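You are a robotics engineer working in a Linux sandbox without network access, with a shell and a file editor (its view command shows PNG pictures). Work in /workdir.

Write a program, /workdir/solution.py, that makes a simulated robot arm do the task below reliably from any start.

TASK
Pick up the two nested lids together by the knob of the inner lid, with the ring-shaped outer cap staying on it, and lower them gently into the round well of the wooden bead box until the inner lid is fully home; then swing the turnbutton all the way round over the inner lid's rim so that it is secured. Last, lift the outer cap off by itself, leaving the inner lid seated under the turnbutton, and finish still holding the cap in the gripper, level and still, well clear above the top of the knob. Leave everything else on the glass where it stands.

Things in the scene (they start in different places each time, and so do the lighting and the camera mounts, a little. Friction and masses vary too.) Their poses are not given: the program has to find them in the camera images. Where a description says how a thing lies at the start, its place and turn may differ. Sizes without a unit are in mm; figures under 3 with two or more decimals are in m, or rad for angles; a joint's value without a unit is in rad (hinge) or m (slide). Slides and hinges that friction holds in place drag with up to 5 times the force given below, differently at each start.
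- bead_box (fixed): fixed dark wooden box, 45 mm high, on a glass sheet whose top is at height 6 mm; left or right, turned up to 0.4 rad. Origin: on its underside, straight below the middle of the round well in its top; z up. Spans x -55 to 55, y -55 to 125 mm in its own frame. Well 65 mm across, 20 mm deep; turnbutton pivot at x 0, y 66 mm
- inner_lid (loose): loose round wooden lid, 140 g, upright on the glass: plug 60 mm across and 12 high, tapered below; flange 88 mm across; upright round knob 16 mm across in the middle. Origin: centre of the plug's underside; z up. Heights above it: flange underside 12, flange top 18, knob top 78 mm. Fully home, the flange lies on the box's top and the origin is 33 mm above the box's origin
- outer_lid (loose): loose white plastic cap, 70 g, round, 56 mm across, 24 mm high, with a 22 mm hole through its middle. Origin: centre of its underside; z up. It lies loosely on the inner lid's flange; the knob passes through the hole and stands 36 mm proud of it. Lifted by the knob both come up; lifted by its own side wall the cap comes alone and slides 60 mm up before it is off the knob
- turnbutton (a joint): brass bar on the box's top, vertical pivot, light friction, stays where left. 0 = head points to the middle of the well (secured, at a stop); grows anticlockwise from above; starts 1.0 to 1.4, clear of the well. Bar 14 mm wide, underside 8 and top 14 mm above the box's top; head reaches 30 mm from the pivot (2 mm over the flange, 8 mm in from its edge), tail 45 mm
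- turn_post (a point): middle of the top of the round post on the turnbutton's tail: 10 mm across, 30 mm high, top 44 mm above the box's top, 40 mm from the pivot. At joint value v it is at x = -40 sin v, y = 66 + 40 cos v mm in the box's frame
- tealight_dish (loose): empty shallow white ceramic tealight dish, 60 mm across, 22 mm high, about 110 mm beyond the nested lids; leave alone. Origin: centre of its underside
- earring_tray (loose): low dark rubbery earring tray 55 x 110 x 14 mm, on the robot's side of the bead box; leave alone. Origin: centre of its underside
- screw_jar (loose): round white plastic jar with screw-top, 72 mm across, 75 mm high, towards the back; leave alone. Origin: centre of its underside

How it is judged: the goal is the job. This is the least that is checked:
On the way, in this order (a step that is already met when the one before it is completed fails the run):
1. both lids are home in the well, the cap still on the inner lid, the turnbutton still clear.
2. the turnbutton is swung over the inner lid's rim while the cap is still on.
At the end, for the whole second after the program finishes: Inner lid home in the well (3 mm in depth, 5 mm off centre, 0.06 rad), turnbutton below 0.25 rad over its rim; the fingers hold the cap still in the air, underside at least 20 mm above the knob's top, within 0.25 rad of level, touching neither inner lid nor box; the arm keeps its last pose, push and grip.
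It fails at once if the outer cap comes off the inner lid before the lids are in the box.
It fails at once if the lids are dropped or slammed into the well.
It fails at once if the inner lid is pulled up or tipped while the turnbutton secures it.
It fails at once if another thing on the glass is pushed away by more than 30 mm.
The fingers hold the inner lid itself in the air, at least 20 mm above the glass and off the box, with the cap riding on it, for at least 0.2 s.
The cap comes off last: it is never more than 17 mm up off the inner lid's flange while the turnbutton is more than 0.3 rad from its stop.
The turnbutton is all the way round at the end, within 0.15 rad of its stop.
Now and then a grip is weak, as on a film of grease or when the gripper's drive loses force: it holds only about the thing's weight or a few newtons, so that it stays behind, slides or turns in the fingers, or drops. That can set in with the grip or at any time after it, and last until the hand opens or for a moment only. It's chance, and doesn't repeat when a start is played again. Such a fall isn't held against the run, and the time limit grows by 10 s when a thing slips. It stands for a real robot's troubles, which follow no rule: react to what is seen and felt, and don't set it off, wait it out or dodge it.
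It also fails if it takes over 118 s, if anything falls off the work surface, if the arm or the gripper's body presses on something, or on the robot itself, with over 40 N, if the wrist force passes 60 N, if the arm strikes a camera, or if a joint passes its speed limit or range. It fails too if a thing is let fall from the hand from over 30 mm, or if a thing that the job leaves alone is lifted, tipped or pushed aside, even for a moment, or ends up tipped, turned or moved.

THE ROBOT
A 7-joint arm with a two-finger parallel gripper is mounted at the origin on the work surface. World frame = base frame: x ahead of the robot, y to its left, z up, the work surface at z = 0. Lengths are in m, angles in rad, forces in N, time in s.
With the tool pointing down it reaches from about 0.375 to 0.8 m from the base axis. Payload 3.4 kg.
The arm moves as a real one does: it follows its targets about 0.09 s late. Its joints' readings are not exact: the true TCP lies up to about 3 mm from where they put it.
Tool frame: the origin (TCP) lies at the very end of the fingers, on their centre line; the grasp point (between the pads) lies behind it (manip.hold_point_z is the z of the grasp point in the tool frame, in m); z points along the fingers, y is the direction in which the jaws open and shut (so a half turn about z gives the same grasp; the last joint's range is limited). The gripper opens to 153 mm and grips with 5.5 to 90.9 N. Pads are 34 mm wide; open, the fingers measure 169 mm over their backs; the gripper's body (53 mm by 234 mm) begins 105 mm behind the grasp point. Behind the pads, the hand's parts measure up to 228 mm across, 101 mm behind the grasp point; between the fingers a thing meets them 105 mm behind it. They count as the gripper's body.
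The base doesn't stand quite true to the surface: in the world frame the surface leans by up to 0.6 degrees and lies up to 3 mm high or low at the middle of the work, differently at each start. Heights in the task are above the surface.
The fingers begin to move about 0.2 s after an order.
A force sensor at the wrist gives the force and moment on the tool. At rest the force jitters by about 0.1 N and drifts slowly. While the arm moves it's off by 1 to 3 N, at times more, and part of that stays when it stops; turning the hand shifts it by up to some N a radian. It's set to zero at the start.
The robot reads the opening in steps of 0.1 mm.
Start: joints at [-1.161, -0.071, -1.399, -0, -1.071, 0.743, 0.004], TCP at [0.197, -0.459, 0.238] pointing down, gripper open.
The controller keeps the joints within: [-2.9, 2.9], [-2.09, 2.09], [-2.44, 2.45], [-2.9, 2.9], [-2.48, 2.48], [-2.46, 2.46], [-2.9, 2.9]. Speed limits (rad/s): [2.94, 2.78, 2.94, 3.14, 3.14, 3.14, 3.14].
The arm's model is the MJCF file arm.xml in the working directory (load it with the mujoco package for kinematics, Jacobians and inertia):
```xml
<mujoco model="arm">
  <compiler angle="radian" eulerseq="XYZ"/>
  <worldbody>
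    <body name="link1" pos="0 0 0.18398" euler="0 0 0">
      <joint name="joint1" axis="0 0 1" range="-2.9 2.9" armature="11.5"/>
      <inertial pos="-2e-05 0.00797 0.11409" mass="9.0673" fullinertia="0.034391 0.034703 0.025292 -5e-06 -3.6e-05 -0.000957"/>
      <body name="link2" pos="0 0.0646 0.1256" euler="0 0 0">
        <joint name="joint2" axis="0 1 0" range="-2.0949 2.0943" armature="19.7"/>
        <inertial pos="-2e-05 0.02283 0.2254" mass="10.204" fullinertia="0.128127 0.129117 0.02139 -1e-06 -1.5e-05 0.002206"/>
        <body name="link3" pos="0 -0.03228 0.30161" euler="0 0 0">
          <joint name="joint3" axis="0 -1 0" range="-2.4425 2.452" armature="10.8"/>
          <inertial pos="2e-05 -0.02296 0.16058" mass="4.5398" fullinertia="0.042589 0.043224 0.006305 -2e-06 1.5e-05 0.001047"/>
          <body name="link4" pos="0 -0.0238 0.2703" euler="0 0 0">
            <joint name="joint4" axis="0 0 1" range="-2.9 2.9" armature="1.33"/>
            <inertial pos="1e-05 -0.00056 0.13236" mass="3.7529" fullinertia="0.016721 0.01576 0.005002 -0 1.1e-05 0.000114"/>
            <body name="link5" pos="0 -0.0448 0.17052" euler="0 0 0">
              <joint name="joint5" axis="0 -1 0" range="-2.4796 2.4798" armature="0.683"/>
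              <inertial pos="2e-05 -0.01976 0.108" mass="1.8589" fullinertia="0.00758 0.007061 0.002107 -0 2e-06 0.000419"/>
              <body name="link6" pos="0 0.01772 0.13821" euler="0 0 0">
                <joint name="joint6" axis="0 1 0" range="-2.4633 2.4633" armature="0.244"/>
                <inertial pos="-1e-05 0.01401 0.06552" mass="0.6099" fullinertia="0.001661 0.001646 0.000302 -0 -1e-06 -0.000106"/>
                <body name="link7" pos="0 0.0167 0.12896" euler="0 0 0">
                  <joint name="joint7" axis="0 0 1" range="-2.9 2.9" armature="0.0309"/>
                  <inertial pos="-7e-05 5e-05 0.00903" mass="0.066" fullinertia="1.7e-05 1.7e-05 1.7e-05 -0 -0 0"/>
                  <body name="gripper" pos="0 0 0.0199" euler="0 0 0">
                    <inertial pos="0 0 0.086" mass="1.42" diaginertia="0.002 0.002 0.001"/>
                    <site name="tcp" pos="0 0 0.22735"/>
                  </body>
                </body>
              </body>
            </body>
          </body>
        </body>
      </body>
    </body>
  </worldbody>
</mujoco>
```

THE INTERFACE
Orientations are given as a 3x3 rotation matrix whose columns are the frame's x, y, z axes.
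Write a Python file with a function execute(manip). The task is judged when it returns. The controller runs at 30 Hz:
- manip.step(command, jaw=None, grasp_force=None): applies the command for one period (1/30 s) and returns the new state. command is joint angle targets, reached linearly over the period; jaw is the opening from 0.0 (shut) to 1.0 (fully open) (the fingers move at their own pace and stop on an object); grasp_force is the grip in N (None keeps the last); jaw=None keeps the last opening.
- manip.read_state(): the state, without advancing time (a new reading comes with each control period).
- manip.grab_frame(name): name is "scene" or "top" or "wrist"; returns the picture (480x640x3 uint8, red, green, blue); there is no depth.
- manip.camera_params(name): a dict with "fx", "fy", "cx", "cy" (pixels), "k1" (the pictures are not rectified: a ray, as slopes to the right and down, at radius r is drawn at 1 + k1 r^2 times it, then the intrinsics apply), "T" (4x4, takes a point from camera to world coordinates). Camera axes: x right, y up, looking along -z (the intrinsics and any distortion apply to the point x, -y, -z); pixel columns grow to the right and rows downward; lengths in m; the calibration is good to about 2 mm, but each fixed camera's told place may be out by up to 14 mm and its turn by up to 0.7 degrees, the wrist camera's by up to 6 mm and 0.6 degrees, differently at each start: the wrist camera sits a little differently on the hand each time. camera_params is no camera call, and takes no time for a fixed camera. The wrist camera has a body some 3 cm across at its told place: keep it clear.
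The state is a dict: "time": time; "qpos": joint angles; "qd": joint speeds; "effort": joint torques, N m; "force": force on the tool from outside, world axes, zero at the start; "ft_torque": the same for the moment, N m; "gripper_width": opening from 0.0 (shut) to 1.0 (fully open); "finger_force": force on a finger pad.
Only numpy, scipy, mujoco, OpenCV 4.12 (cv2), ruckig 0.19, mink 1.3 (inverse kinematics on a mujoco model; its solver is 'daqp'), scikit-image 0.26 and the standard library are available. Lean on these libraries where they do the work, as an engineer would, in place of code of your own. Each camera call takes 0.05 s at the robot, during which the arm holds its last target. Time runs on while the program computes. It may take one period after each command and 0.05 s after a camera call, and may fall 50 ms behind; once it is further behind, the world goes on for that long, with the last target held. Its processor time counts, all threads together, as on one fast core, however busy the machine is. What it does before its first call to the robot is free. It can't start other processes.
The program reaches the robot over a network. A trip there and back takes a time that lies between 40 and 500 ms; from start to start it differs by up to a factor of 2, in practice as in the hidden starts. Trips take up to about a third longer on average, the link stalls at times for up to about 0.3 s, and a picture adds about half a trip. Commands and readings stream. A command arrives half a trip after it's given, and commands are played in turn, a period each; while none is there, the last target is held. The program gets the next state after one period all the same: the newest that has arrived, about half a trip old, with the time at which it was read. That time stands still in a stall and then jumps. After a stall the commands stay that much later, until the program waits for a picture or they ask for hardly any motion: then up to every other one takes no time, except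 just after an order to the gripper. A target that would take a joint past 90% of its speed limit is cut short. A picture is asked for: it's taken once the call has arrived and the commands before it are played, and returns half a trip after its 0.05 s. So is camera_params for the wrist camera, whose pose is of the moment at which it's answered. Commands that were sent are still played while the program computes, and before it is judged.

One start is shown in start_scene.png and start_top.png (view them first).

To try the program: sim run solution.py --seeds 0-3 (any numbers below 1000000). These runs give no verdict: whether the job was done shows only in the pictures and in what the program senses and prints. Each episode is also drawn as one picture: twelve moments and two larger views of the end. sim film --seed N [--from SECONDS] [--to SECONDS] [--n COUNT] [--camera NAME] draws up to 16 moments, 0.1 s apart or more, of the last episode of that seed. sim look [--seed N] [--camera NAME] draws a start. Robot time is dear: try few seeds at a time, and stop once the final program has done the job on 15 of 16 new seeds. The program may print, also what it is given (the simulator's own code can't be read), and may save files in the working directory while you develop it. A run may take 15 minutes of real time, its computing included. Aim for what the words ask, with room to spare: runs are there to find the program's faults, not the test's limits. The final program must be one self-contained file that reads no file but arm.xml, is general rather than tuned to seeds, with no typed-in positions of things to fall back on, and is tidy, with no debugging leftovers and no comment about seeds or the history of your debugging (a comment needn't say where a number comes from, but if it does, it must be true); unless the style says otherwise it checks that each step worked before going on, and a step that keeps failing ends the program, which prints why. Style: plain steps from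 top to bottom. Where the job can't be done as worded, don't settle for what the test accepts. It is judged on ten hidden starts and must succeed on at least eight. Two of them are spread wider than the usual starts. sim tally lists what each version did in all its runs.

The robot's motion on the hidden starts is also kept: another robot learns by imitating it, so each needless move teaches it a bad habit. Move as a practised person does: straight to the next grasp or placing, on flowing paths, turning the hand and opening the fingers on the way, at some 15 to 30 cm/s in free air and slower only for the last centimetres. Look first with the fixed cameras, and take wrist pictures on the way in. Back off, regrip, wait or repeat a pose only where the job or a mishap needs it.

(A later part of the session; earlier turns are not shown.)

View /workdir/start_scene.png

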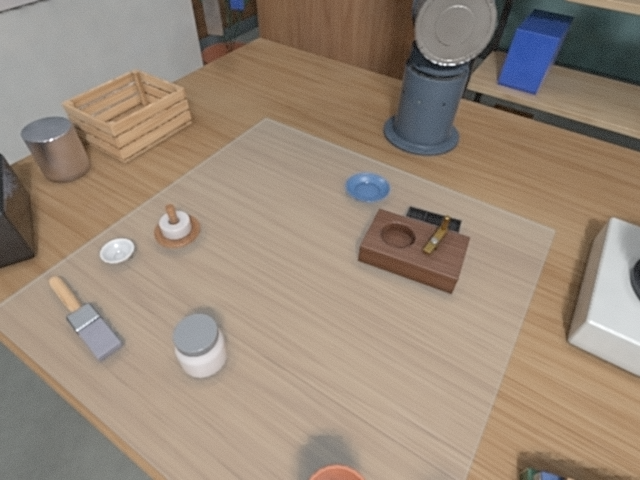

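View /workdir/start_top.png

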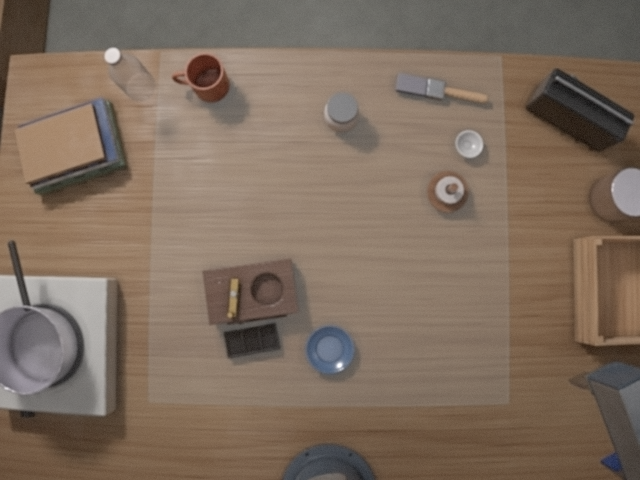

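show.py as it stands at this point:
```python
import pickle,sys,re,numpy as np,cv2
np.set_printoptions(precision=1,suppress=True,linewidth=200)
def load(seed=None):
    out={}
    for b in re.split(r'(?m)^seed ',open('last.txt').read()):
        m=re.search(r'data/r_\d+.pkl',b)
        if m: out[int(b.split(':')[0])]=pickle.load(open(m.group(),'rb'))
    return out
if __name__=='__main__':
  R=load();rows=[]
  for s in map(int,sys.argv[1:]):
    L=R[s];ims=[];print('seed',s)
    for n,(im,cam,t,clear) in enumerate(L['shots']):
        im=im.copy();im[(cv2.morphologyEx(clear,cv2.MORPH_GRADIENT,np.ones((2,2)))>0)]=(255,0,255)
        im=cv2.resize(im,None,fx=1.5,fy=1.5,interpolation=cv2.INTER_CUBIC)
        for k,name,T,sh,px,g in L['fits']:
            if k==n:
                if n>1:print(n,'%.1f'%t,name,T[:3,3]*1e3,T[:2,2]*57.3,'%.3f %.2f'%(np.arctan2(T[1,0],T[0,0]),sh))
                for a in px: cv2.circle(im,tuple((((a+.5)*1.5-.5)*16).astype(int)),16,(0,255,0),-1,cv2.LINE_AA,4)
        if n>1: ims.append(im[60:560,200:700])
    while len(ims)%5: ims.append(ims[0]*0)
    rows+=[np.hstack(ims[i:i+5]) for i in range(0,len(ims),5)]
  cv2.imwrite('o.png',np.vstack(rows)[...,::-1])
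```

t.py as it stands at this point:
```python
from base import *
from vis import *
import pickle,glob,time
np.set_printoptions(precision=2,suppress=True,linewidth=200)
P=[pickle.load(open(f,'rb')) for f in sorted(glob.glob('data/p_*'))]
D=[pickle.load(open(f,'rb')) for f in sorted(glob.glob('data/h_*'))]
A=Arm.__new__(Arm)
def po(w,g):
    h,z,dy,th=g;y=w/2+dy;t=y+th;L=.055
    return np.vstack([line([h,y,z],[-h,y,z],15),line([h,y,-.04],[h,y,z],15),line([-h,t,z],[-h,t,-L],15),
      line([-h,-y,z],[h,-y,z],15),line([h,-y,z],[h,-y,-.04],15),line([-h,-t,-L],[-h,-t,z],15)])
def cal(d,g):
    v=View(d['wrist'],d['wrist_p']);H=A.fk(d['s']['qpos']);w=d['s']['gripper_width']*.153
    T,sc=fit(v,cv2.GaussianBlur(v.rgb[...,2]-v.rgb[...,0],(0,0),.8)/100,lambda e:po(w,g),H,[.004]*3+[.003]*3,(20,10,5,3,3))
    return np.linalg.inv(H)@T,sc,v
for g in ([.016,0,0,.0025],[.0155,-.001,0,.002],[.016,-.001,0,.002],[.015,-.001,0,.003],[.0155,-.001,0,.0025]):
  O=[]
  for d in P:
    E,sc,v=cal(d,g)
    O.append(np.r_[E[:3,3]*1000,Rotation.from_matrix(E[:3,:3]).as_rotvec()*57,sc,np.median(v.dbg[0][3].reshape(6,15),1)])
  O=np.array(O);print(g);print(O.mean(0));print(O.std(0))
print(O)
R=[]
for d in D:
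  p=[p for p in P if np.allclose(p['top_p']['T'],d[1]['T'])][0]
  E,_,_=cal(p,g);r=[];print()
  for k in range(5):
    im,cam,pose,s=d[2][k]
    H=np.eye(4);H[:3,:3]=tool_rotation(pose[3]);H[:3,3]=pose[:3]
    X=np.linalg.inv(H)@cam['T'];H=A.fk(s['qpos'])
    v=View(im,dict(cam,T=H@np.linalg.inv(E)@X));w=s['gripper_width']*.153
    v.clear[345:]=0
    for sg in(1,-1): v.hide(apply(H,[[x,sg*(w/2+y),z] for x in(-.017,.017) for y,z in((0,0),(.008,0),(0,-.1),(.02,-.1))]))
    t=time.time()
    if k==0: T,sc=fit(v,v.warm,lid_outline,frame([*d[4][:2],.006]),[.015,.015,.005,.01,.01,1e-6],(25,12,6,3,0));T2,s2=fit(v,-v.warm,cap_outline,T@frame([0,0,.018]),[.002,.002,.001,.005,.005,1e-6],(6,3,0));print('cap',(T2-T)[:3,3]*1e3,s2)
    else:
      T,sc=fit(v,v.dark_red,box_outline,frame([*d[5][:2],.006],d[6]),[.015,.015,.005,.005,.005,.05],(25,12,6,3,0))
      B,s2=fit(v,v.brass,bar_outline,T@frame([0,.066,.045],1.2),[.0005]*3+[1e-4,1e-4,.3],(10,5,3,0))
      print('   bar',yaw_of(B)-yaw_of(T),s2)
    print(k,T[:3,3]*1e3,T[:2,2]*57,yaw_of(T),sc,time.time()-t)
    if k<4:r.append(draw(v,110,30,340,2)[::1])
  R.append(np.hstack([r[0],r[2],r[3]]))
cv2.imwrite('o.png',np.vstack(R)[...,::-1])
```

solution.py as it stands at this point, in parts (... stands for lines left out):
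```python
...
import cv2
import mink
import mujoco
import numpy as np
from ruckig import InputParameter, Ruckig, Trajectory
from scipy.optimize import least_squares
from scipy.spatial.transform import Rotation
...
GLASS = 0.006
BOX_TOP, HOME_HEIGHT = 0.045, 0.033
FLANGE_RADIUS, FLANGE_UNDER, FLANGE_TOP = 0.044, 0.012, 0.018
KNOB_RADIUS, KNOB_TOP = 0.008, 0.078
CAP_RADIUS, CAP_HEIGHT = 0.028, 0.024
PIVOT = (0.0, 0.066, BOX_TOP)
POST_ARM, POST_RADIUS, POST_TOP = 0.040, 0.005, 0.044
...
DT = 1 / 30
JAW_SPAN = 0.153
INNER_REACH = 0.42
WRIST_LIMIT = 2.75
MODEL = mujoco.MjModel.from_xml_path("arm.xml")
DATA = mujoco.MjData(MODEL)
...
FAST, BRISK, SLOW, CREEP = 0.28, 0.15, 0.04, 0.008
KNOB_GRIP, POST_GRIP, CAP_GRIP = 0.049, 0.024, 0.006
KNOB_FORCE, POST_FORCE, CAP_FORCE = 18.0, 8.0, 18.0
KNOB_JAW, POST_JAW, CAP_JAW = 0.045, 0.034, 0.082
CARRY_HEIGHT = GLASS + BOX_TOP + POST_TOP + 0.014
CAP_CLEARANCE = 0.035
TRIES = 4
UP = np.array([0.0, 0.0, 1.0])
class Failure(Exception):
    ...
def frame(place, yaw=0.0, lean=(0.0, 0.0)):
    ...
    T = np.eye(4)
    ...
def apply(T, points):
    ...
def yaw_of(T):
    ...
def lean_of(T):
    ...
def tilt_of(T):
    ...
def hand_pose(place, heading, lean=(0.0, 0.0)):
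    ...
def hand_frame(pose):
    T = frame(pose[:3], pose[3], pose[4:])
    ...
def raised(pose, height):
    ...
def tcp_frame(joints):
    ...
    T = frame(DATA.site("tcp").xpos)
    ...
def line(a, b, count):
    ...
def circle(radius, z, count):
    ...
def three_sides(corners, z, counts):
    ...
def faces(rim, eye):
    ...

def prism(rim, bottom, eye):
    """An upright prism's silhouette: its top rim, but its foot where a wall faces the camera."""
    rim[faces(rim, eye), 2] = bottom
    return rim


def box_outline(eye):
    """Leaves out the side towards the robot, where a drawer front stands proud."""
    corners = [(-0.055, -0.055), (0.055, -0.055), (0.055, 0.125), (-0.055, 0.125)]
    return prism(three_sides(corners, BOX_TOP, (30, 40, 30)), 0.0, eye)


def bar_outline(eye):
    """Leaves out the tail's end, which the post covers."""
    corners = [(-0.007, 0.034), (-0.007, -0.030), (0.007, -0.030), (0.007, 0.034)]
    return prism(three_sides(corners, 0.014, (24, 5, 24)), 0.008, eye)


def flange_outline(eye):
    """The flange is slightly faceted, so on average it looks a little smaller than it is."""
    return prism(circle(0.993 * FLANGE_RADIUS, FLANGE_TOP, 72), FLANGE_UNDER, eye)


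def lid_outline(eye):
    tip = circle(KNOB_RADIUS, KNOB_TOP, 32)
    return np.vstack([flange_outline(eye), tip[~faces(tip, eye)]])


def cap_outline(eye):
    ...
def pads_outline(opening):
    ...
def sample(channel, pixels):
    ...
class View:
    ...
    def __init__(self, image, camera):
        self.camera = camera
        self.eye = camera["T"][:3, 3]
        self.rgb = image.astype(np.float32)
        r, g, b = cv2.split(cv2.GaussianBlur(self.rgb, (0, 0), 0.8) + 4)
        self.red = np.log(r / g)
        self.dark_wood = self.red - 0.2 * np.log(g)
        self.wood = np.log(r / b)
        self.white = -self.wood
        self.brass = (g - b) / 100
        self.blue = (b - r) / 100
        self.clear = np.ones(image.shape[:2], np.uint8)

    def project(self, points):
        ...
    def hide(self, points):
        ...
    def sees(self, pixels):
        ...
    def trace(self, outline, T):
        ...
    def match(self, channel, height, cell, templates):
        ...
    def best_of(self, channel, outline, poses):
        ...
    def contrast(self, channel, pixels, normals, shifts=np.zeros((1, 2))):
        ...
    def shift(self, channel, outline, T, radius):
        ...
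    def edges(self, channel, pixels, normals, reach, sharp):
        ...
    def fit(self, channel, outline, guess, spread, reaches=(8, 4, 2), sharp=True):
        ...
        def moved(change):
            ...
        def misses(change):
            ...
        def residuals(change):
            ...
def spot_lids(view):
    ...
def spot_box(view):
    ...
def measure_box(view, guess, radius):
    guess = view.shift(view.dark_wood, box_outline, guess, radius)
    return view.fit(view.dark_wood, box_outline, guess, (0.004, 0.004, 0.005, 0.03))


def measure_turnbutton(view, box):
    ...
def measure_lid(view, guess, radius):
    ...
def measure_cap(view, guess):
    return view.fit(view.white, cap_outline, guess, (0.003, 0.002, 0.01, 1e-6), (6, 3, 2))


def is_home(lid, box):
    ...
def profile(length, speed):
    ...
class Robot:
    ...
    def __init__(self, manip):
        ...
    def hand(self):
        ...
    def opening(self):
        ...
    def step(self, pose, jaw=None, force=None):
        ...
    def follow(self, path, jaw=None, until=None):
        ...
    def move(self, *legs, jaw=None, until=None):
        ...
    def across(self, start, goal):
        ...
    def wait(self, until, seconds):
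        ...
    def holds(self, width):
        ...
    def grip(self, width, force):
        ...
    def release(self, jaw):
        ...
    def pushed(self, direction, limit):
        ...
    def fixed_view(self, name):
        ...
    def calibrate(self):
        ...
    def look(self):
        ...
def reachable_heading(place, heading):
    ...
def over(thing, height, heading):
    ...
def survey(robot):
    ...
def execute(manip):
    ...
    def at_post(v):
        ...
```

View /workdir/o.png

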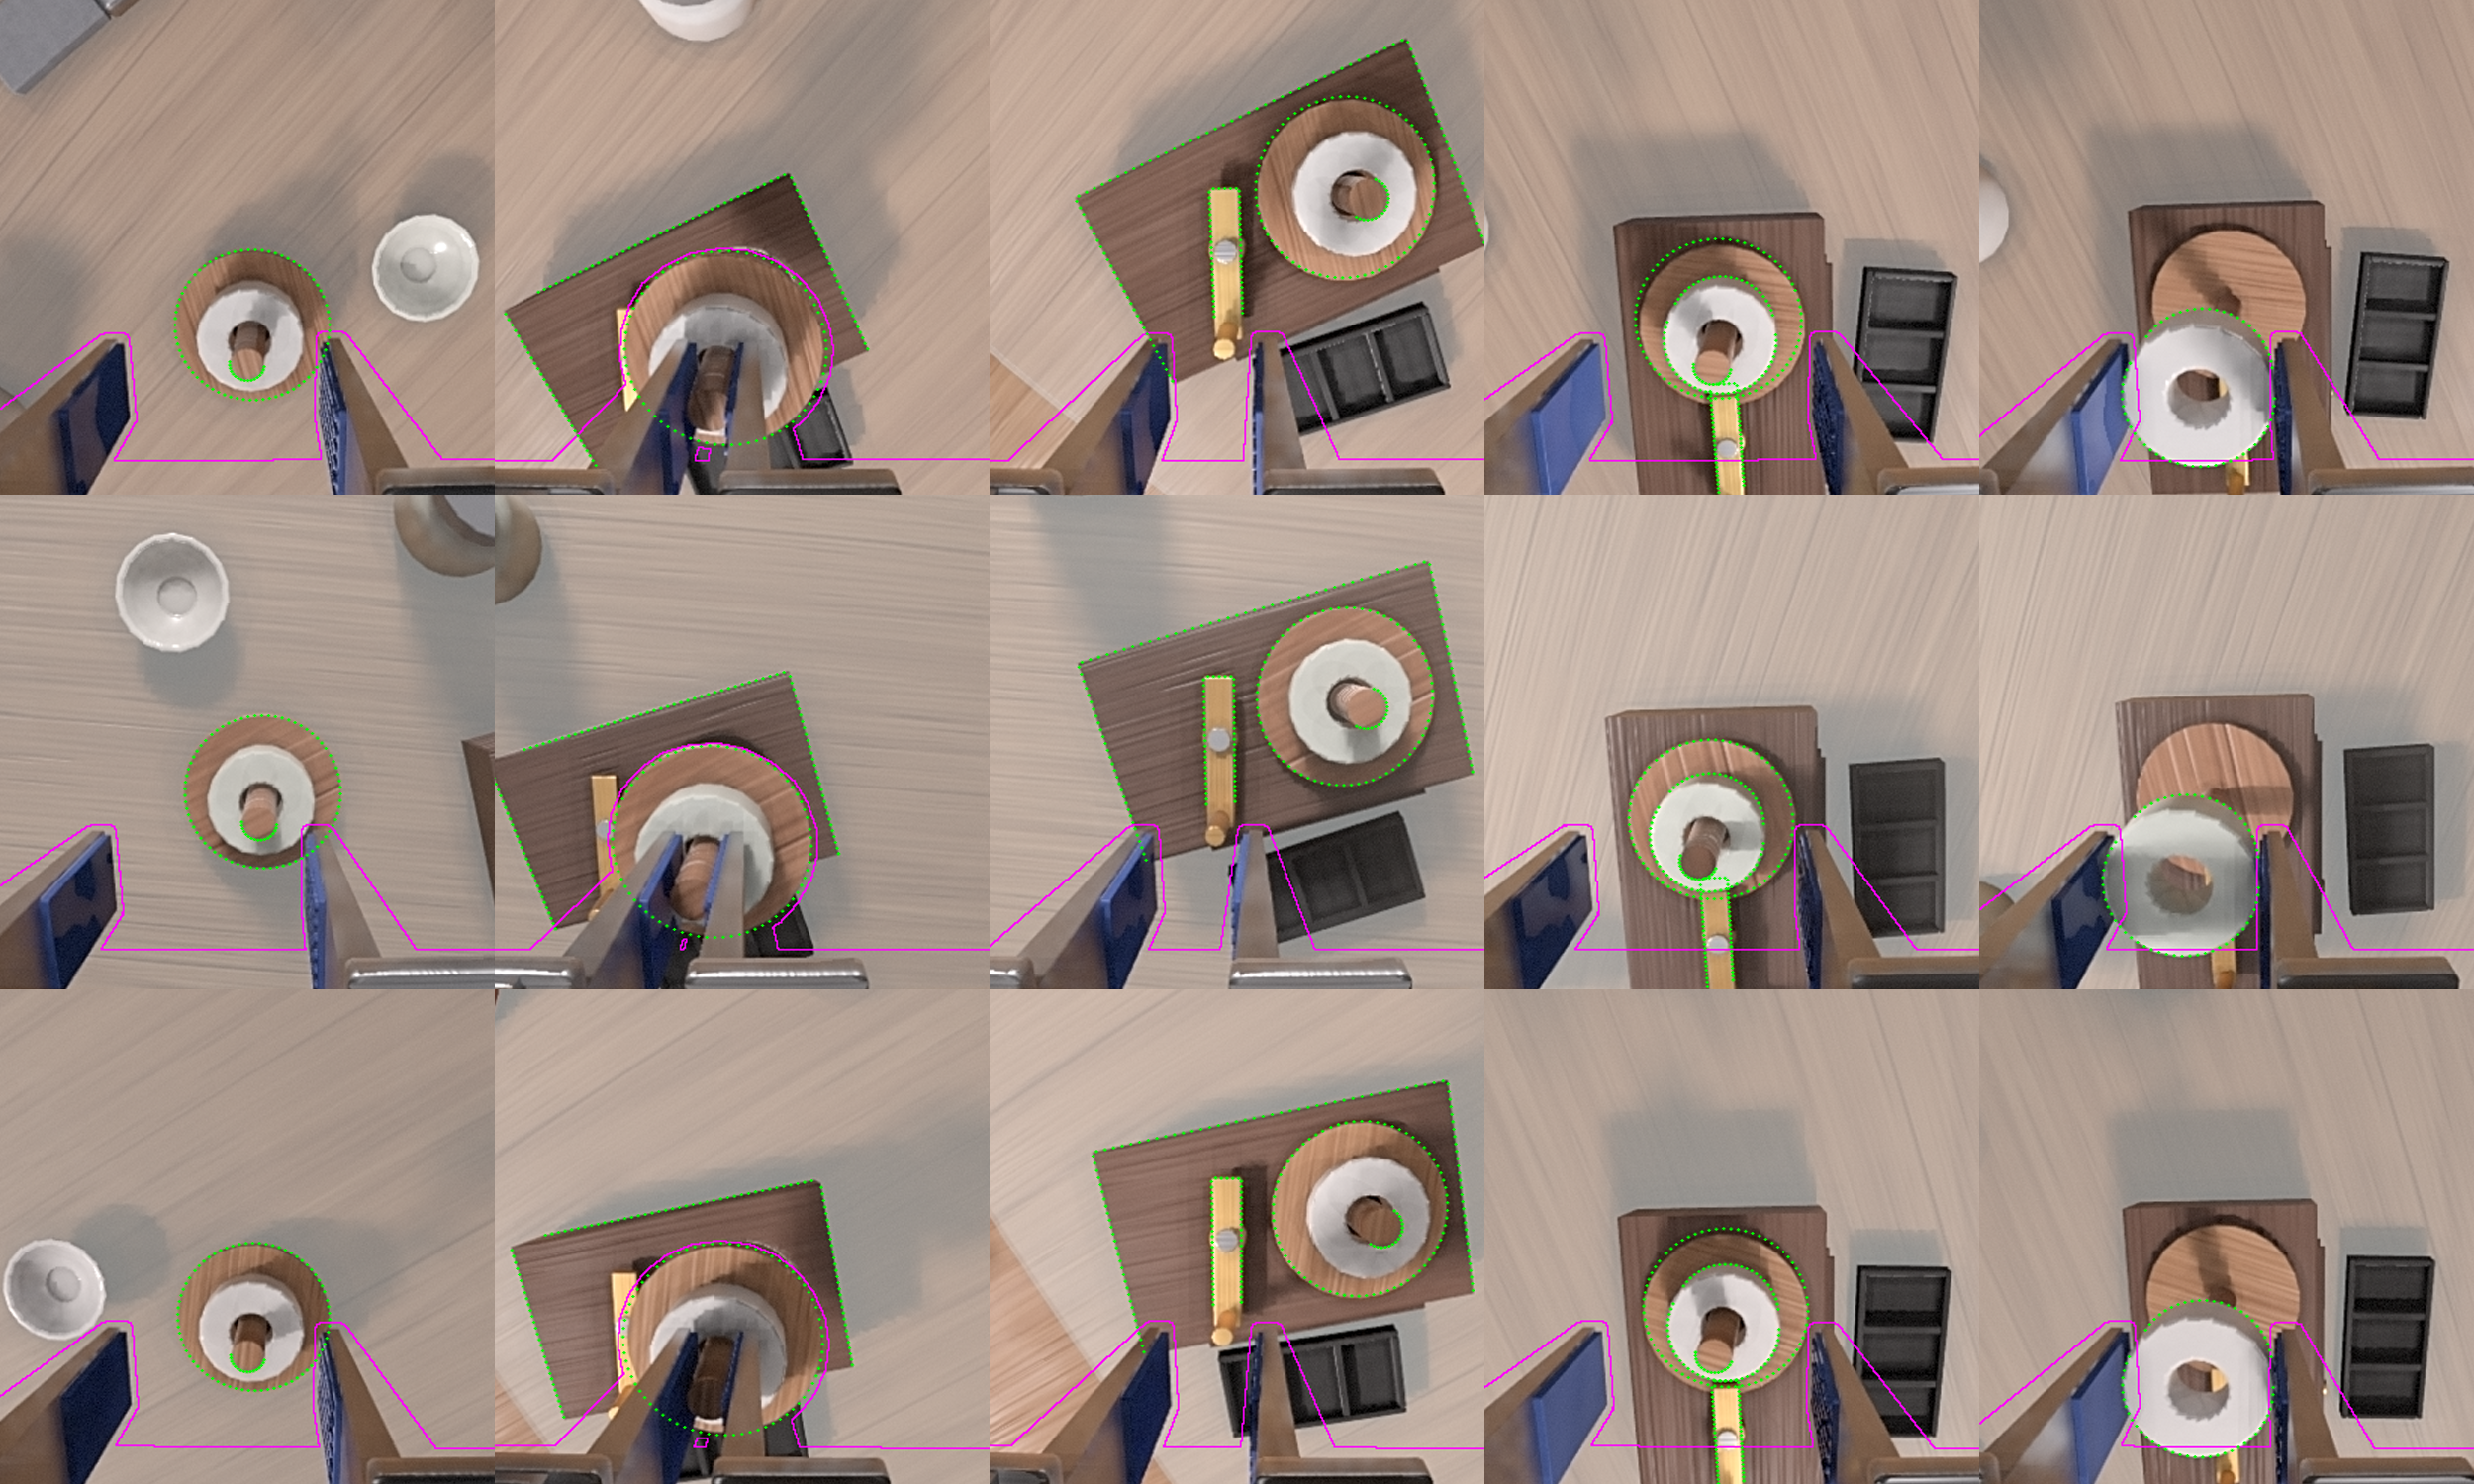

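```bash
cd /workdir; cat > plot.py <<'E'
from show import *
R=load();rows=[]
for s in map(int,sys.argv[1:]):
    a=np.array(R[s]['steps']);W=1900;im=np.full((420,W,3),255,np.uint8);t=a[:,0];T=t[-1]
    def pl(y,c,k,o): cv2.polylines(im,[np.c_[t/T*W,o-y*k].astype(np.int32)],False,c,1,cv2.LINE_AA)
    for v in range(-30,41,10): cv2.line(im,(0,250-5*v),(W,250-5*v),(225,225,225))
    for v in range(int(T)+1): cv2.line(im,(int(v/T*W),0),(int(v/T*W),420),(235,235,235));cv2.putText(im,str(v),(int(v/T*W),415),0,.4,(0,0,0))
    pl(a[:,8],(0,0,255),5,250);pl(a[:,9],(0,160,0),5,250);pl(a[:,10],(255,0,0),5,250);pl(a[:,12],(200,0,200),5,250)
    pl(a[:,11],(0,180,220),1500,400);pl(a[:,7],(0,0,0),1500,400);pl(a[:,3],(150,150,150),1500,400)
    cv2.putText(im,'seed %d'%s,(5,15),0,.5,(0,0,0));rows.append(im)
cv2.imwrite('p.png',np.vstack(rows))
E
python plot.py 0 1 2
cat > t.py <<'E'
from show import *
from solution import *
R=load();rows=[]
for s in R:
  L=R[s];r=[]
  for n in (3,4,5):
    im,cam,t,clear=L['shots'][n];v=View(im,cam)
    c=cv2.GaussianBlur(v.rgb,(0,0),.8)+4
    chs=dict(rb=(c[...,0]-c[...,2])/100,gb=v.brass,lgb=np.log(c[...,1]/c[...,2]),m=np.log(c[...,1]/c[...,2])+.15*np.log(c[...,0]),m2=np.log(c[...,0]/c[...,2])+.5*np.log(c[...,0]))
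    if n!=3:v.clear=clear
    else: v.clear[278:,200:340]=0
    for k,name,T,sh,px,g in L['fits']:
      if k==n and name in('lid_outline','flange_outline'):
        for nm,ch in chs.items():
          T,sh=v.fit(ch,globals()[name],g,(.003,.004,.02,1e-6));print(s,n,nm,T[:3,3]*1e3,T[:2,2]*57,round(sh,2))
    if n!=4:
      for nm in('rb','gb','m'):
        x=chs[nm][130:370,190:430];r.append(np.clip((x-np.median(x))*350+100,0,255).astype(np.uint8))
  rows.append(np.hstack(r))
cv2.imwrite('o.png',np.vstack(rows))
E
python t.py
```

View /workdir/p.png

View /workdir/o.png

```text
0 3 rb [602.6 164.9 110.7] [ 0.1 -0.8] 0.66
0 3 gb [602.6 164.9 111. ] [ 0.1 -0.9] 0.67
0 3 lgb [602.5 164.4 109.2] [ 0.3 -0.4] 0.16
0 3 m [603.8 164.4 114.5] [-0.3 -0.8] 0.55
0 3 m2 [603.1 164.9 112.5] [-0.3 -1. ] 0.59
0 4 rb [600.5 158.9  42.6] [ 0.5 -0.4] 0.98
0 4 gb [600.5 158.9  42.6] [ 0.5 -0.4] 0.98
0 4 lgb [602.1 158.4  43.8] [-0.5  0.1] 0.18
0 4 m [600.9 158.8  44.3] [ 0.5 -0.1] 0.35
0 4 m2 [600.6 158.9  43. ] [ 0.6 -0.3] 0.64
0 5 rb [603.7 163.2  41.8] [-0.2 -0.8] 0.97
0 5 gb [603.7 163.1  41.8] [-0.3 -0.8] 0.97
0 5 lgb [603.6 158.8  44.4] [-0.7  1.8] 0.26
0 5 m [603.3 162.7  42.9] [-0.2 -0.8] 0.58
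0 5 m2 [603.4 162.9  42.3] [-0.2 -0.8] 0.8
1 3 rb [ 576.3 -154.1  110.3] [1.2 0.4] 0.93
1 3 gb [ 576.3 -154.1  110.4] [1.1 0.3] 0.9
1 3 lgb [ 575.  -154.1  109.6] [ 1.1 -0. ] 0.12
1 3 m [ 576.3 -154.   110.5] [1.4 0.3] 0.83
1 3 m2 [ 576.2 -153.8  109.4] [ 1.1 -0.1] 0.85
1 4 rb [ 583.3 -153.4   38.7] [1.  0.1] 0.97
1 4 gb [ 583.3 -153.3   38.7] [1.  0.1] 0.97
1 4 lgb [ 583.7 -153.1   37.3] [ 0.5 -0.3] 0.13
1 4 m [ 583.3 -153.4   38.6] [1.  0.1] 0.96
1 4 m2 [ 583.3 -153.4   38.6] [1.1 0.1] 0.92
1 5 rb [ 582.8 -148.4   38.6] [ 0.6 -0.9] 0.93
1 5 gb [ 582.8 -148.4   38.5] [ 0.6 -0.8] 0.93
1 5 lgb [ 583.2 -147.7   36. ] [ 0.3 -0.7] 0.22
1 5 m [ 582.8 -149.2   39.9] [0.7 0.8] 0.66
1 5 m2 [ 582.8 -149.    39.5] [0.9 1. ] 0.74
2 3 rb [600.8 194.7 109.7] [-0.1 -0. ] 0.58
2 3 gb [600.9 194.6 110.2] [-0.2 -0.2] 0.6
2 3 lgb [601.6 194.4 108. ] [ 0.5 -0.3] 0.34
2 3 m [601.1 194.7 107.7] [ 0.  -0.5] 0.52
2 3 m2 [601.  194.7 108.1] [-0.2 -0.4] 0.58
2 4 rb [599.6 187.3  40.1] [ 0.6 -0.1] 0.99
2 4 gb [599.6 187.3  40.1] [ 0.5 -0.1] 0.99
2 4 lgb [599.8 186.4  38.8] [0.2 0.4] 0.18
2 4 m [599.9 187.4  41.1] [ 0.5 -0.1] 0.57
2 4 m2 [599.7 187.3  40.5] [ 0.6 -0.1] 0.81
2 5 rb [600.8 191.6  38.8] [ 0.2 -0.8] 0.96
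2 5 gb [600.8 191.5  38.8] [ 0.2 -0.8] 0.95
2 5 lgb [599.6 188.5  39.9] [0.8 1.1] 0.2
2 5 m [600.5 191.1  39.7] [ 0.1 -0.8] 0.67
2 5 m2 [600.6 191.3  39.3] [ 0.1 -0.8] 0.79
```

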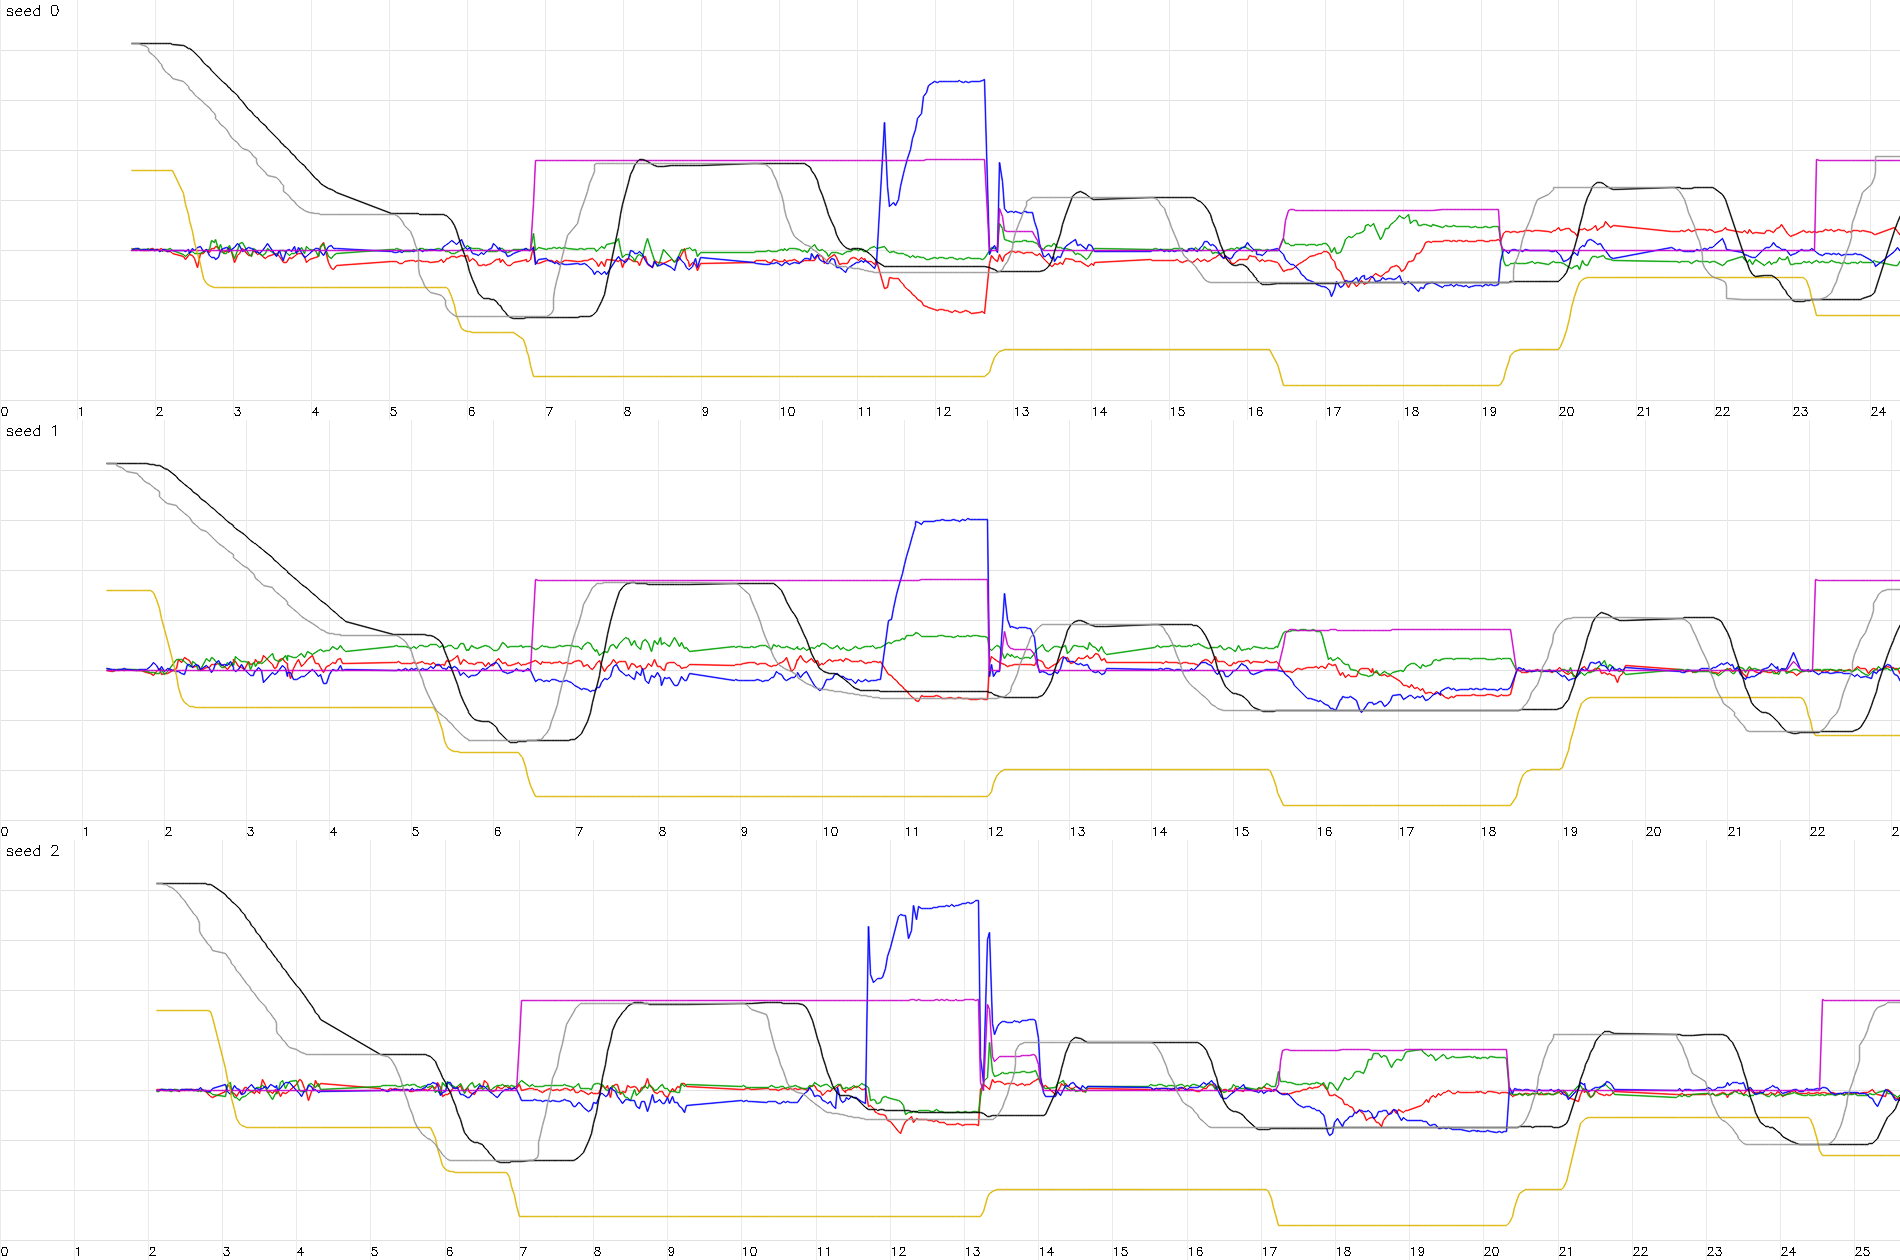

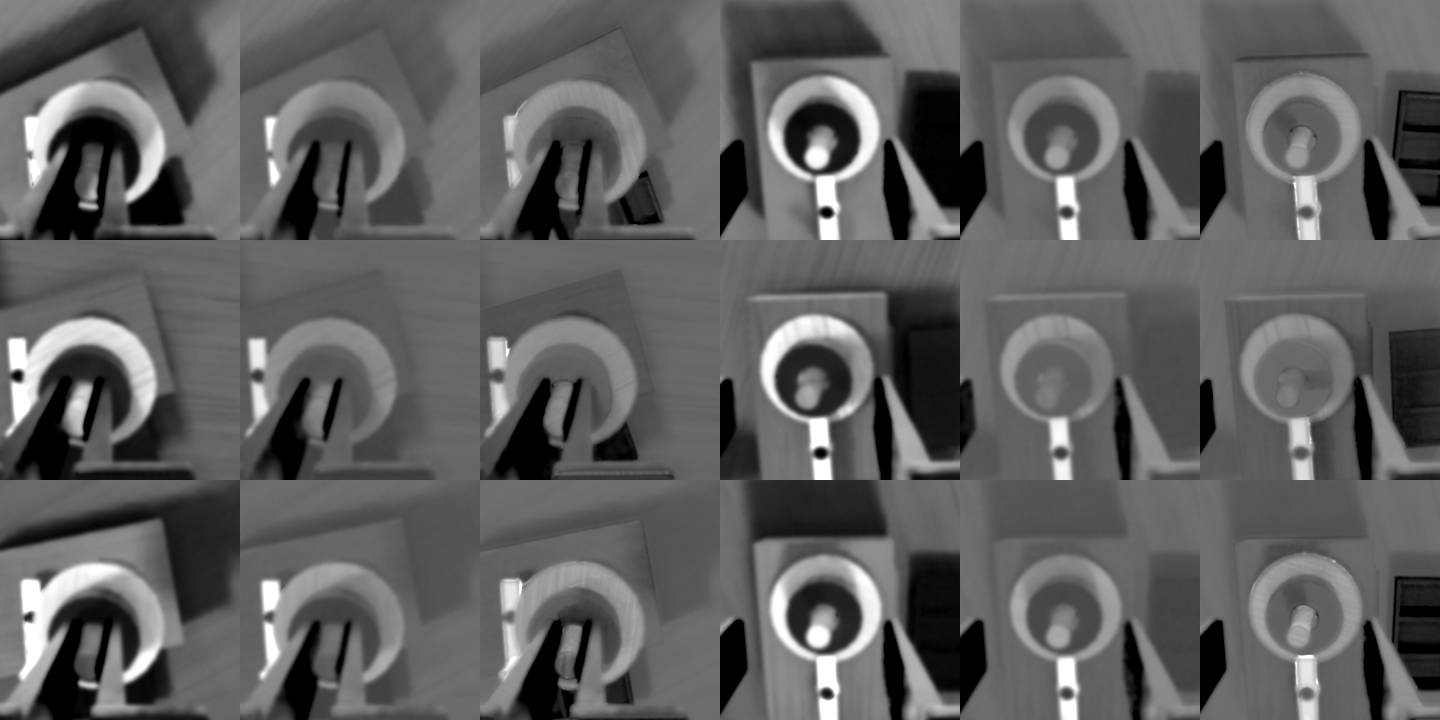

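```bash
cd /workdir; python - <<'E'
s=open('solution.py').read()
s=s.replace("""        self.wood = np.log(r / b)
        self.white = -self.wood
        self.brass = (g - b) / 100
        self.blue = (b - r) / 100
""","""        self.wood = (r - b) / 100
        self.brass = (g - b) / 100
        self.blue = -self.wood
""").replace("view.white","view.blue")
open('solution.py','w').write(s)
E
cat > t.py <<'E'
from show import *
from solution import *
R=load()
for s in R:
  L=R[s];a=np.array(L['steps']);print('seed',s)
  box=[f[2] for f in L['fits'] if f[0]==4 and f[1]=='box_outline'][0]
  for n in (4,5,6):
    im,cam,t,clear=L['shots'][n];v=View(im,cam);v.clear=clear
    b,sh=measure_box(v,box,.004);l,s2=measure_lid(v,b@frame([0,0,.033]),.004)
    c,s3=measure_cap(v,l@frame([0,0,.018]))
    print(n,b[:3,3]*1e3,round(yaw_of(b),3),round(sh,2),'lid',apply(np.linalg.inv(b),l[:3,3])*1e3,round(s2,2),'cap',(c-l)[:3,3]*1e3,round(s3,2))
  i=np.argmax(a[:,10]>5);print(np.c_[a[:,0],a[:,[3,7]]*1e3,a[:,10]][i-20:i+70:3].T)
E
python t.py
```

```text
seed 0
4 [600.  158.3   9.3] -0.397 1.0 lid [ 0.1  0.8 33.3] 0.98 cap [-0.9 -0.6 15.7] 0.85
5 [602.9 162.4   9.5] -0.391 1.0 lid [ 0.4  1.1 32.3] 0.96 cap [-0.5 -0.2 16.3] 0.9
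6 [595.6 159.4   9.2] -0.394 0.75 lid [ 1.1  1.1 29.9] 0.56 cap [ 2.7  1.2 18.4] 0.11
[[ 10.7  10.8  10.9  11.   11.1  11.1  11.2  11.4  11.5  11.6  11.7  11.8  11.9  12.   12.1  12.2  12.3  12.3  12.4  12.6  12.7  12.8  12.9  13.   13.1  13.2  13.2  13.3  13.4  13.5]
 [ 90.7  89.3  88.5  87.7  86.9  86.1  85.3  84.8  84.8  84.8  84.8  84.8  84.8  84.8  84.8  84.8  84.8  84.8  84.8  84.8  84.8  85.1  89.4 101.4 116.7 129.4 134.7 135.2 135.2 135.2]
 [119.1 106.1 100.9 100.8 100.   99.   94.2  89.3  89.3  89.3  89.3  89.2  89.1  89.1  89.1  89.1  89.1  89.1  89.1  89.1  88.5  85.9  85.6  85.6  85.6  85.6  85.6  85.7  89.   96.5]
 [ -1.7  -3.4  -3.6  -2.6  -2.6  -2.3  -3.7  12.7   8.9  15.3  20.   26.3  31.5  33.7  33.8  33.7  33.6  33.8  33.8  33.7  -0.9  -0.4   8.3   7.8   7.5   7.7   7.5   1.2  -0.7  -1.4]]
seed 1
4 [ 582.2 -155.     4.4] 0.354 1.0 lid [ 1.3  1.2 34.3] 0.98 cap [ 0.1  0.5 15.8] 0.97
5 [ 581.8 -149.9    4.5] 0.357 1.0 lid [ 1.3  1.1 34.1] 0.95 cap [ 0.   0.8 17.2] 0.85
6 [ 578.6 -151.6    4.4] 0.353 0.73 lid [ 2.1  0.  33.6] 0.6 cap [ 1.8  1.  17.7] 0.09
[[ 10.1  10.2  10.3  10.4  10.5  10.6  10.7  10.8  10.9  11.   11.1  11.1  11.2  11.4  11.5  11.6  11.7  11.8  11.9  12.   12.1  12.2  12.3  12.4  12.5  12.6  12.7  12.8  12.9  13. ]
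 [ 86.2  85.4  84.6  83.8  83.   82.2  81.4  81.3  81.3  81.3  81.3  81.3  81.3  81.3  81.3  81.3  81.3  81.3  81.3  81.3  81.3  82.3  89.1 102.7 117.6 127.7 130.5 130.5 130.5 130.5]
 [ 97.7  95.8  91.4  87.8  86.2  86.2  86.   85.7  85.7  85.6  85.6  85.6  85.5  85.5  85.5  85.5  85.5  85.5  85.5  85.1  84.   81.7  81.8  81.8  81.8  81.9  85.6  99.9 117.9 129.4]
 [ -1.6  -1.3  -1.8  -2.7  -2.3  -2.1  -1.9  10.1  17.3  22.7  28.9  29.7  29.7  29.9  29.9  29.9  30.1  30.1  30.1  -1.3  -1.3  15.4   8.6   8.5   8.3   1.3  -0.6  -0.3   2.5   1.6]]
seed 2
4 [600.  188.1   5.8] -0.336 1.0 lid [-0.3 -0.9 34.3] 0.99 cap [-1.4 -1.1 15.2] 0.92
5 [601.  192.6   6.1] -0.331 1.0 lid [-0.  -1.  32.6] 0.95 cap [-0.9 -0.4 16.2] 0.95
6 [598.  191.1   5.8] -0.332 0.92 lid [-0.1 -1.4 32.6] 0.56 cap [ 1.6  1.  16.9] 0.1
[[ 11.1  11.2  11.3  11.4  11.4  11.5  11.6  11.7  11.8  11.9  12.   12.2  12.3  12.4  12.5  12.6  12.7  12.8  12.9  13.   13.1  13.2  13.2  13.4  13.5  13.6  13.7  13.7  13.8  13.9]
 [ 87.2  84.7  84.1  83.3  82.5  81.7  80.9  80.3  80.3  80.3  80.3  80.3  80.3  80.3  80.3  80.3  80.3  80.3  80.3  80.3  80.3  80.3  80.3  80.6  85.   96.9 112.5 125.5 131.1 131.7]
 [122.4 106.7  97.6  96.4  96.2  94.2  89.9  86.7  86.7  86.7  86.6  86.5  85.8  85.3  85.3  85.3  85.3  85.3  85.3  85.3  85.3  85.3  84.5  82.8  82.8  82.8  82.8  82.8  82.8  82.8]
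 [ -2.1  -2.4   0.5  -2.2  -1.8  -1.4  -2.6  23.1  22.2  22.5  28.5  34.9  31.8  36.7  36.3  36.5  36.7  36.7  36.8  37.4  37.5  37.9   1.7  13.4  13.3  13.5  13.8  13.7  13.9  14.1]]
```

```bash
cd /workdir; cat > t.py <<'E'
from show import *
from solution import *
R=load()
for s in R:
  L=R[s];a=np.array(L['steps']);print('seed',s)
  X=None
  for n in (6,2,3,4,5):
    im,cam,t,clear=L['shots'][n];i=np.searchsorted(a[:,0],t,'right')-1
    H=hand_frame(np.r_[a[i,1:5],0,0]);Y=np.linalg.inv(H)@cam['T']
    print(n,Y[:3,3]*1e3,Rotation.from_matrix(Y[:3,:3]).as_euler('xyz')*573, 'next',(a[i+1:i+10:2,5:8]-a[i,1:4]).ravel()*1e3 if n!=6 else '')
  # response after the cap-descent
  i=np.argmax(a[:,12]>5);print((a[i-32:i+1,7]-a[i,3])*1e3);print((a[i-50:i-15,3]-a[i,3])*1e3)
E
python t.py
```

```text
seed 0
6 [ -81.8  -22.  -203.9] [1661.1    3.3 -897.7] next 
2 [ -81.   -22.6 -204.9] [1660.5    2.7 -897.3] next [-1.  -0.5  0.4 -0.8 -0.5  0.6 -0.6 -0.6  0.7 -0.3 -0.6  0.5 -0.2 -0.5  0.3]
3 [ -81.9  -22.1 -204.2] [1660.4    2.6 -897. ] next [ 0.  -0.9 -0.2  0.1 -1.  -0.2  0.2 -1.  -0.1  0.2 -0.9 -0.1  0.2 -0.8 -0. ]
4 [ -81.9  -22.1 -204.1] [1660.3    3.  -897.1] next [-0.1 -0.9 -0.2 -0.1 -0.9 -0.2 -0.1 -0.9 -0.2 -0.1 -0.9 -0.2 -0.1 -0.9 -0.2]
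5 [ -80.7  -21.3 -204.4] [1660.5    2.5 -898.2] next [ 0.5  0.6 -0.1  0.3  0.5 -0.2  0.1  0.5 -0.4 -0.   0.4 -0.5 -0.1  0.5 -0.4]
[64.3 61.3 57.3 47.2 41.5 35.8 30.3 25.2 18.9 15.7 13.7 12.6 12.3 12.1 11.9 11.3 10.2  8.4  7.9  7.9  7.4  5.1  2.9  1.  -0.2 -0.9 -0.8 -0.7 -0.7 -0.7 -0.6 -0.5 -0.4]
[56.9 52.4 47.7 42.8 37.9 33.1 28.5 24.3 20.8 18.2 16.5 15.2 14.1 12.7 10.8  8.6  6.3  4.1  2.2  0.9  0.3  0.   0.   0.   0.   0.   0.   0.   0.   0.   0.   0.   0.   0.   0. ]
seed 1
6 [ -80.4  -27.5 -204.5] [1659.8    2.2 -898.9] next 
2 [ -80.1  -27.9 -205.5] [1660.4    1.6 -898.3] next [-0.4 -0.8  0.3 -0.4 -0.9  0.4 -0.3 -0.9  0.4 -0.2 -0.8  0.3 -0.1 -0.8  0.3]
3 [ -80.7  -25.9 -204.9] [1659.8    1.2 -899.9] next [-0.2  1.1 -0.2 -0.2  1.2 -0.1 -0.1  1.2 -0.1 -0.1  1.2 -0.1 -0.1  1.1 -0.1]
4 [ -81.5  -27.3 -205.2] [1660.4    1.3 -898.8] next [ 0.9 -0.1 -0.   0.8 -0.1 -0.1  0.5 -0.1 -0.3  0.3 -0.  -0.4  0.1 -0.  -0.4]
5 [ -79.7  -27.1 -205.1] [1659.8    1.6 -899.6] next [-0.5  1.1 -0.  -0.4  1.   0.  -0.2  1.   0.2  0.   0.9  0.4  0.1  0.8  0.4]
[56.6 53.  47.7 42.1 36.8 30.5 25.9 21.9 19.2 18.4 15.8 14.  13.  12.6 12.6 12.5 11.7 10.3  8.3  6.   2.9  0.9 -0.5 -1.3 -1.5 -1.4 -1.2 -1.  -1.  -0.8 -0.6 -0.4 -0.2]
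[69.7 69.1 67.8 65.6 62.6 58.9 54.6 50.  45.3 40.5 35.8 31.2 26.8 23.  19.8 17.5 16.1 15.1 14.1 12.7 10.8  8.6  6.3  4.1  2.2  0.9  0.3  0.   0.   0.   0.   0.   0.   0.   0. ]
seed 2
6 [ -82.9  -22.9 -206.9] [1660.5   -0.8 -902.2] next 
2 [ -82.5  -23.5 -207.6] [1660.2   -1.2 -901.4] next [-0.5 -0.8  0.2 -0.4 -0.8  0.3 -0.3 -0.8  0.4 -0.2 -0.9  0.5 -0.1 -0.8  0.4]
3 [ -82.4  -23.5 -207.1] [1659.5   -0.7 -901.8] next [-0.8 -0.9 -0.2 -0.7 -1.  -0.1 -0.6 -0.9 -0.   0.1 -0.7  0.4  0.1 -0.7  0.3]
4 [ -83.1  -23.1 -207. ] [1659.8   -1.  -901.6] next [ 0.1 -0.8 -0.3  0.1 -0.8 -0.2  0.1 -0.8 -0.2  0.1 -0.8 -0.1  0.1 -0.8 -0.1]
5 [ -82.   -22.3 -207.2] [1660.1   -1.4 -902.7] next [ 0.4  0.6 -0.1  0.4  0.6 -0.1  0.3  0.5 -0.3  0.   0.4 -0.5 -0.1  0.4 -0.5]
[52.2 49.  45.4 41.4 36.9 32.1 27.3 22.9 19.1 16.1 14.2 13.  12.5 12.2 11.6 10.6  9.1  7.   4.8  2.6  0.4 -0.7 -1.2 -1.3 -1.2 -1.  -1.  -1.  -0.9 -0.7 -0.5 -0.4 -0.2]
[54.8 50.1 45.2 40.4 35.5 30.8 26.4 22.5 19.4 17.3 15.9 15.  14.  12.7 10.8  8.6  6.3  4.1  2.2  0.9  0.3  0.   0.   0.   0.   0.   0.   0.   0.   0.   0.   0.   0.   0.   0. ]
```

```bash
cd /workdir; cat > t.py <<'E'
from show import *
from solution import *
import glob
P=[pickle.load(open(f,'rb')) for f in sorted(glob.glob('data/p_*'))]
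D=[pickle.load(open(f,'rb')) for f in sorted(glob.glob('data/h_*'))]
for d in D:
  p=[p for p in P if np.allclose(p['top_p']['T'],d[1]['T'])][0]
  v=View(p['wrist'],p['wrist_p']);H=tcp_frame(p['s']['qpos']);pads=pads_outline(p['s']['gripper_width']*.153)
  seen,sh=v.fit(v.blue,lambda e:pads,H,(.004,.004,.003,.003),(20,10,5,3,3),False)
  M=np.linalg.inv(seen)@p['wrist_p']['T'];print(M[:3,3]*1e3)
  for k in range(1,5):
    im,cam,pose,s=d[2][k];H=tcp_frame(s['qpos'])
    v=View(im,dict(cam,T=H@M));w=s['gripper_width']*.153
    v.clear[365:]=0
    for sg in(1,-1): v.hide(apply(H,[[x,sg*(w/2+y),z] for x in(-.017,.017) for y,z in((0,0),(.008,0),(0,-.1),(.02,-.1))]))
    b,sh=measure_box(v,frame([*d[5][:2],.006],d[6]),.03)
    if k==1:b0=b
    print(k,b[:3,3]*1e3,apply(np.linalg.inv(b0),b[:3,3])*1e3,round(yaw_of(b),3),round(sh,2),(H[:3,3]-pose[:3])*1e3)
E
python t.py
```

```text
[ -80.7  -27.2 -205.2]
1 [ 580.  -151.8    4.8] [0. 0. 0.] 0.359 1.0 [-0.1  1.1 -0.2]
2 [ 580.5 -154.5    3.6] [-0.5 -2.7 -1.2] 0.354 1.0 [ 1.  -0.5  0.3]
3 [ 580.6 -152.     5.4] [ 0.4 -0.3  0.7] 0.351 1.0 [-0.1  0.5 -0.1]
4 [ 581.  -152.2    5.5] [ 0.8 -0.7  0.8] 0.352 1.0 [-0. -0.  0.]
[ -81.4  -21.6 -204.5]
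1 [600.5 158.8   8.9] [-0.  0.  0.] -0.396 1.0 [ 0.2 -1.  -0.1]
2 [600.6 158.7   9.8] [ 0.1 -0.1  0.9] -0.397 1.0 [ 0.2 -0.8  0.1]
3 [602.2 160.6   6.4] [ 0.9  2.3 -2.5] -0.399 1.0 [ 0.1  0.2 -0.1]
4 [602.4 160.7   6.5] [ 1.1  2.4 -2.4] -0.393 1.0 [-0.  0.  0.]
[ -82.7  -22.5 -207.3]
1 [599.8 189.4   5.9] [-0.  0. -0.] -0.335 1.0 [-0.7 -0.7 -0.2]
2 [600.8 189.7   6.6] [0.9 0.6 0.7] -0.335 1.0 [ 0.3 -0.8  0.2]
3 [601.4 192.    6.3] [0.7 3.  0.4] -0.333 1.0 [-0.1  0.2 -0.1]
4 [601.6 192.1   6.4] [0.9 3.1 0.5] -0.332 1.0 [-0.1 -0.  -0. ]
```

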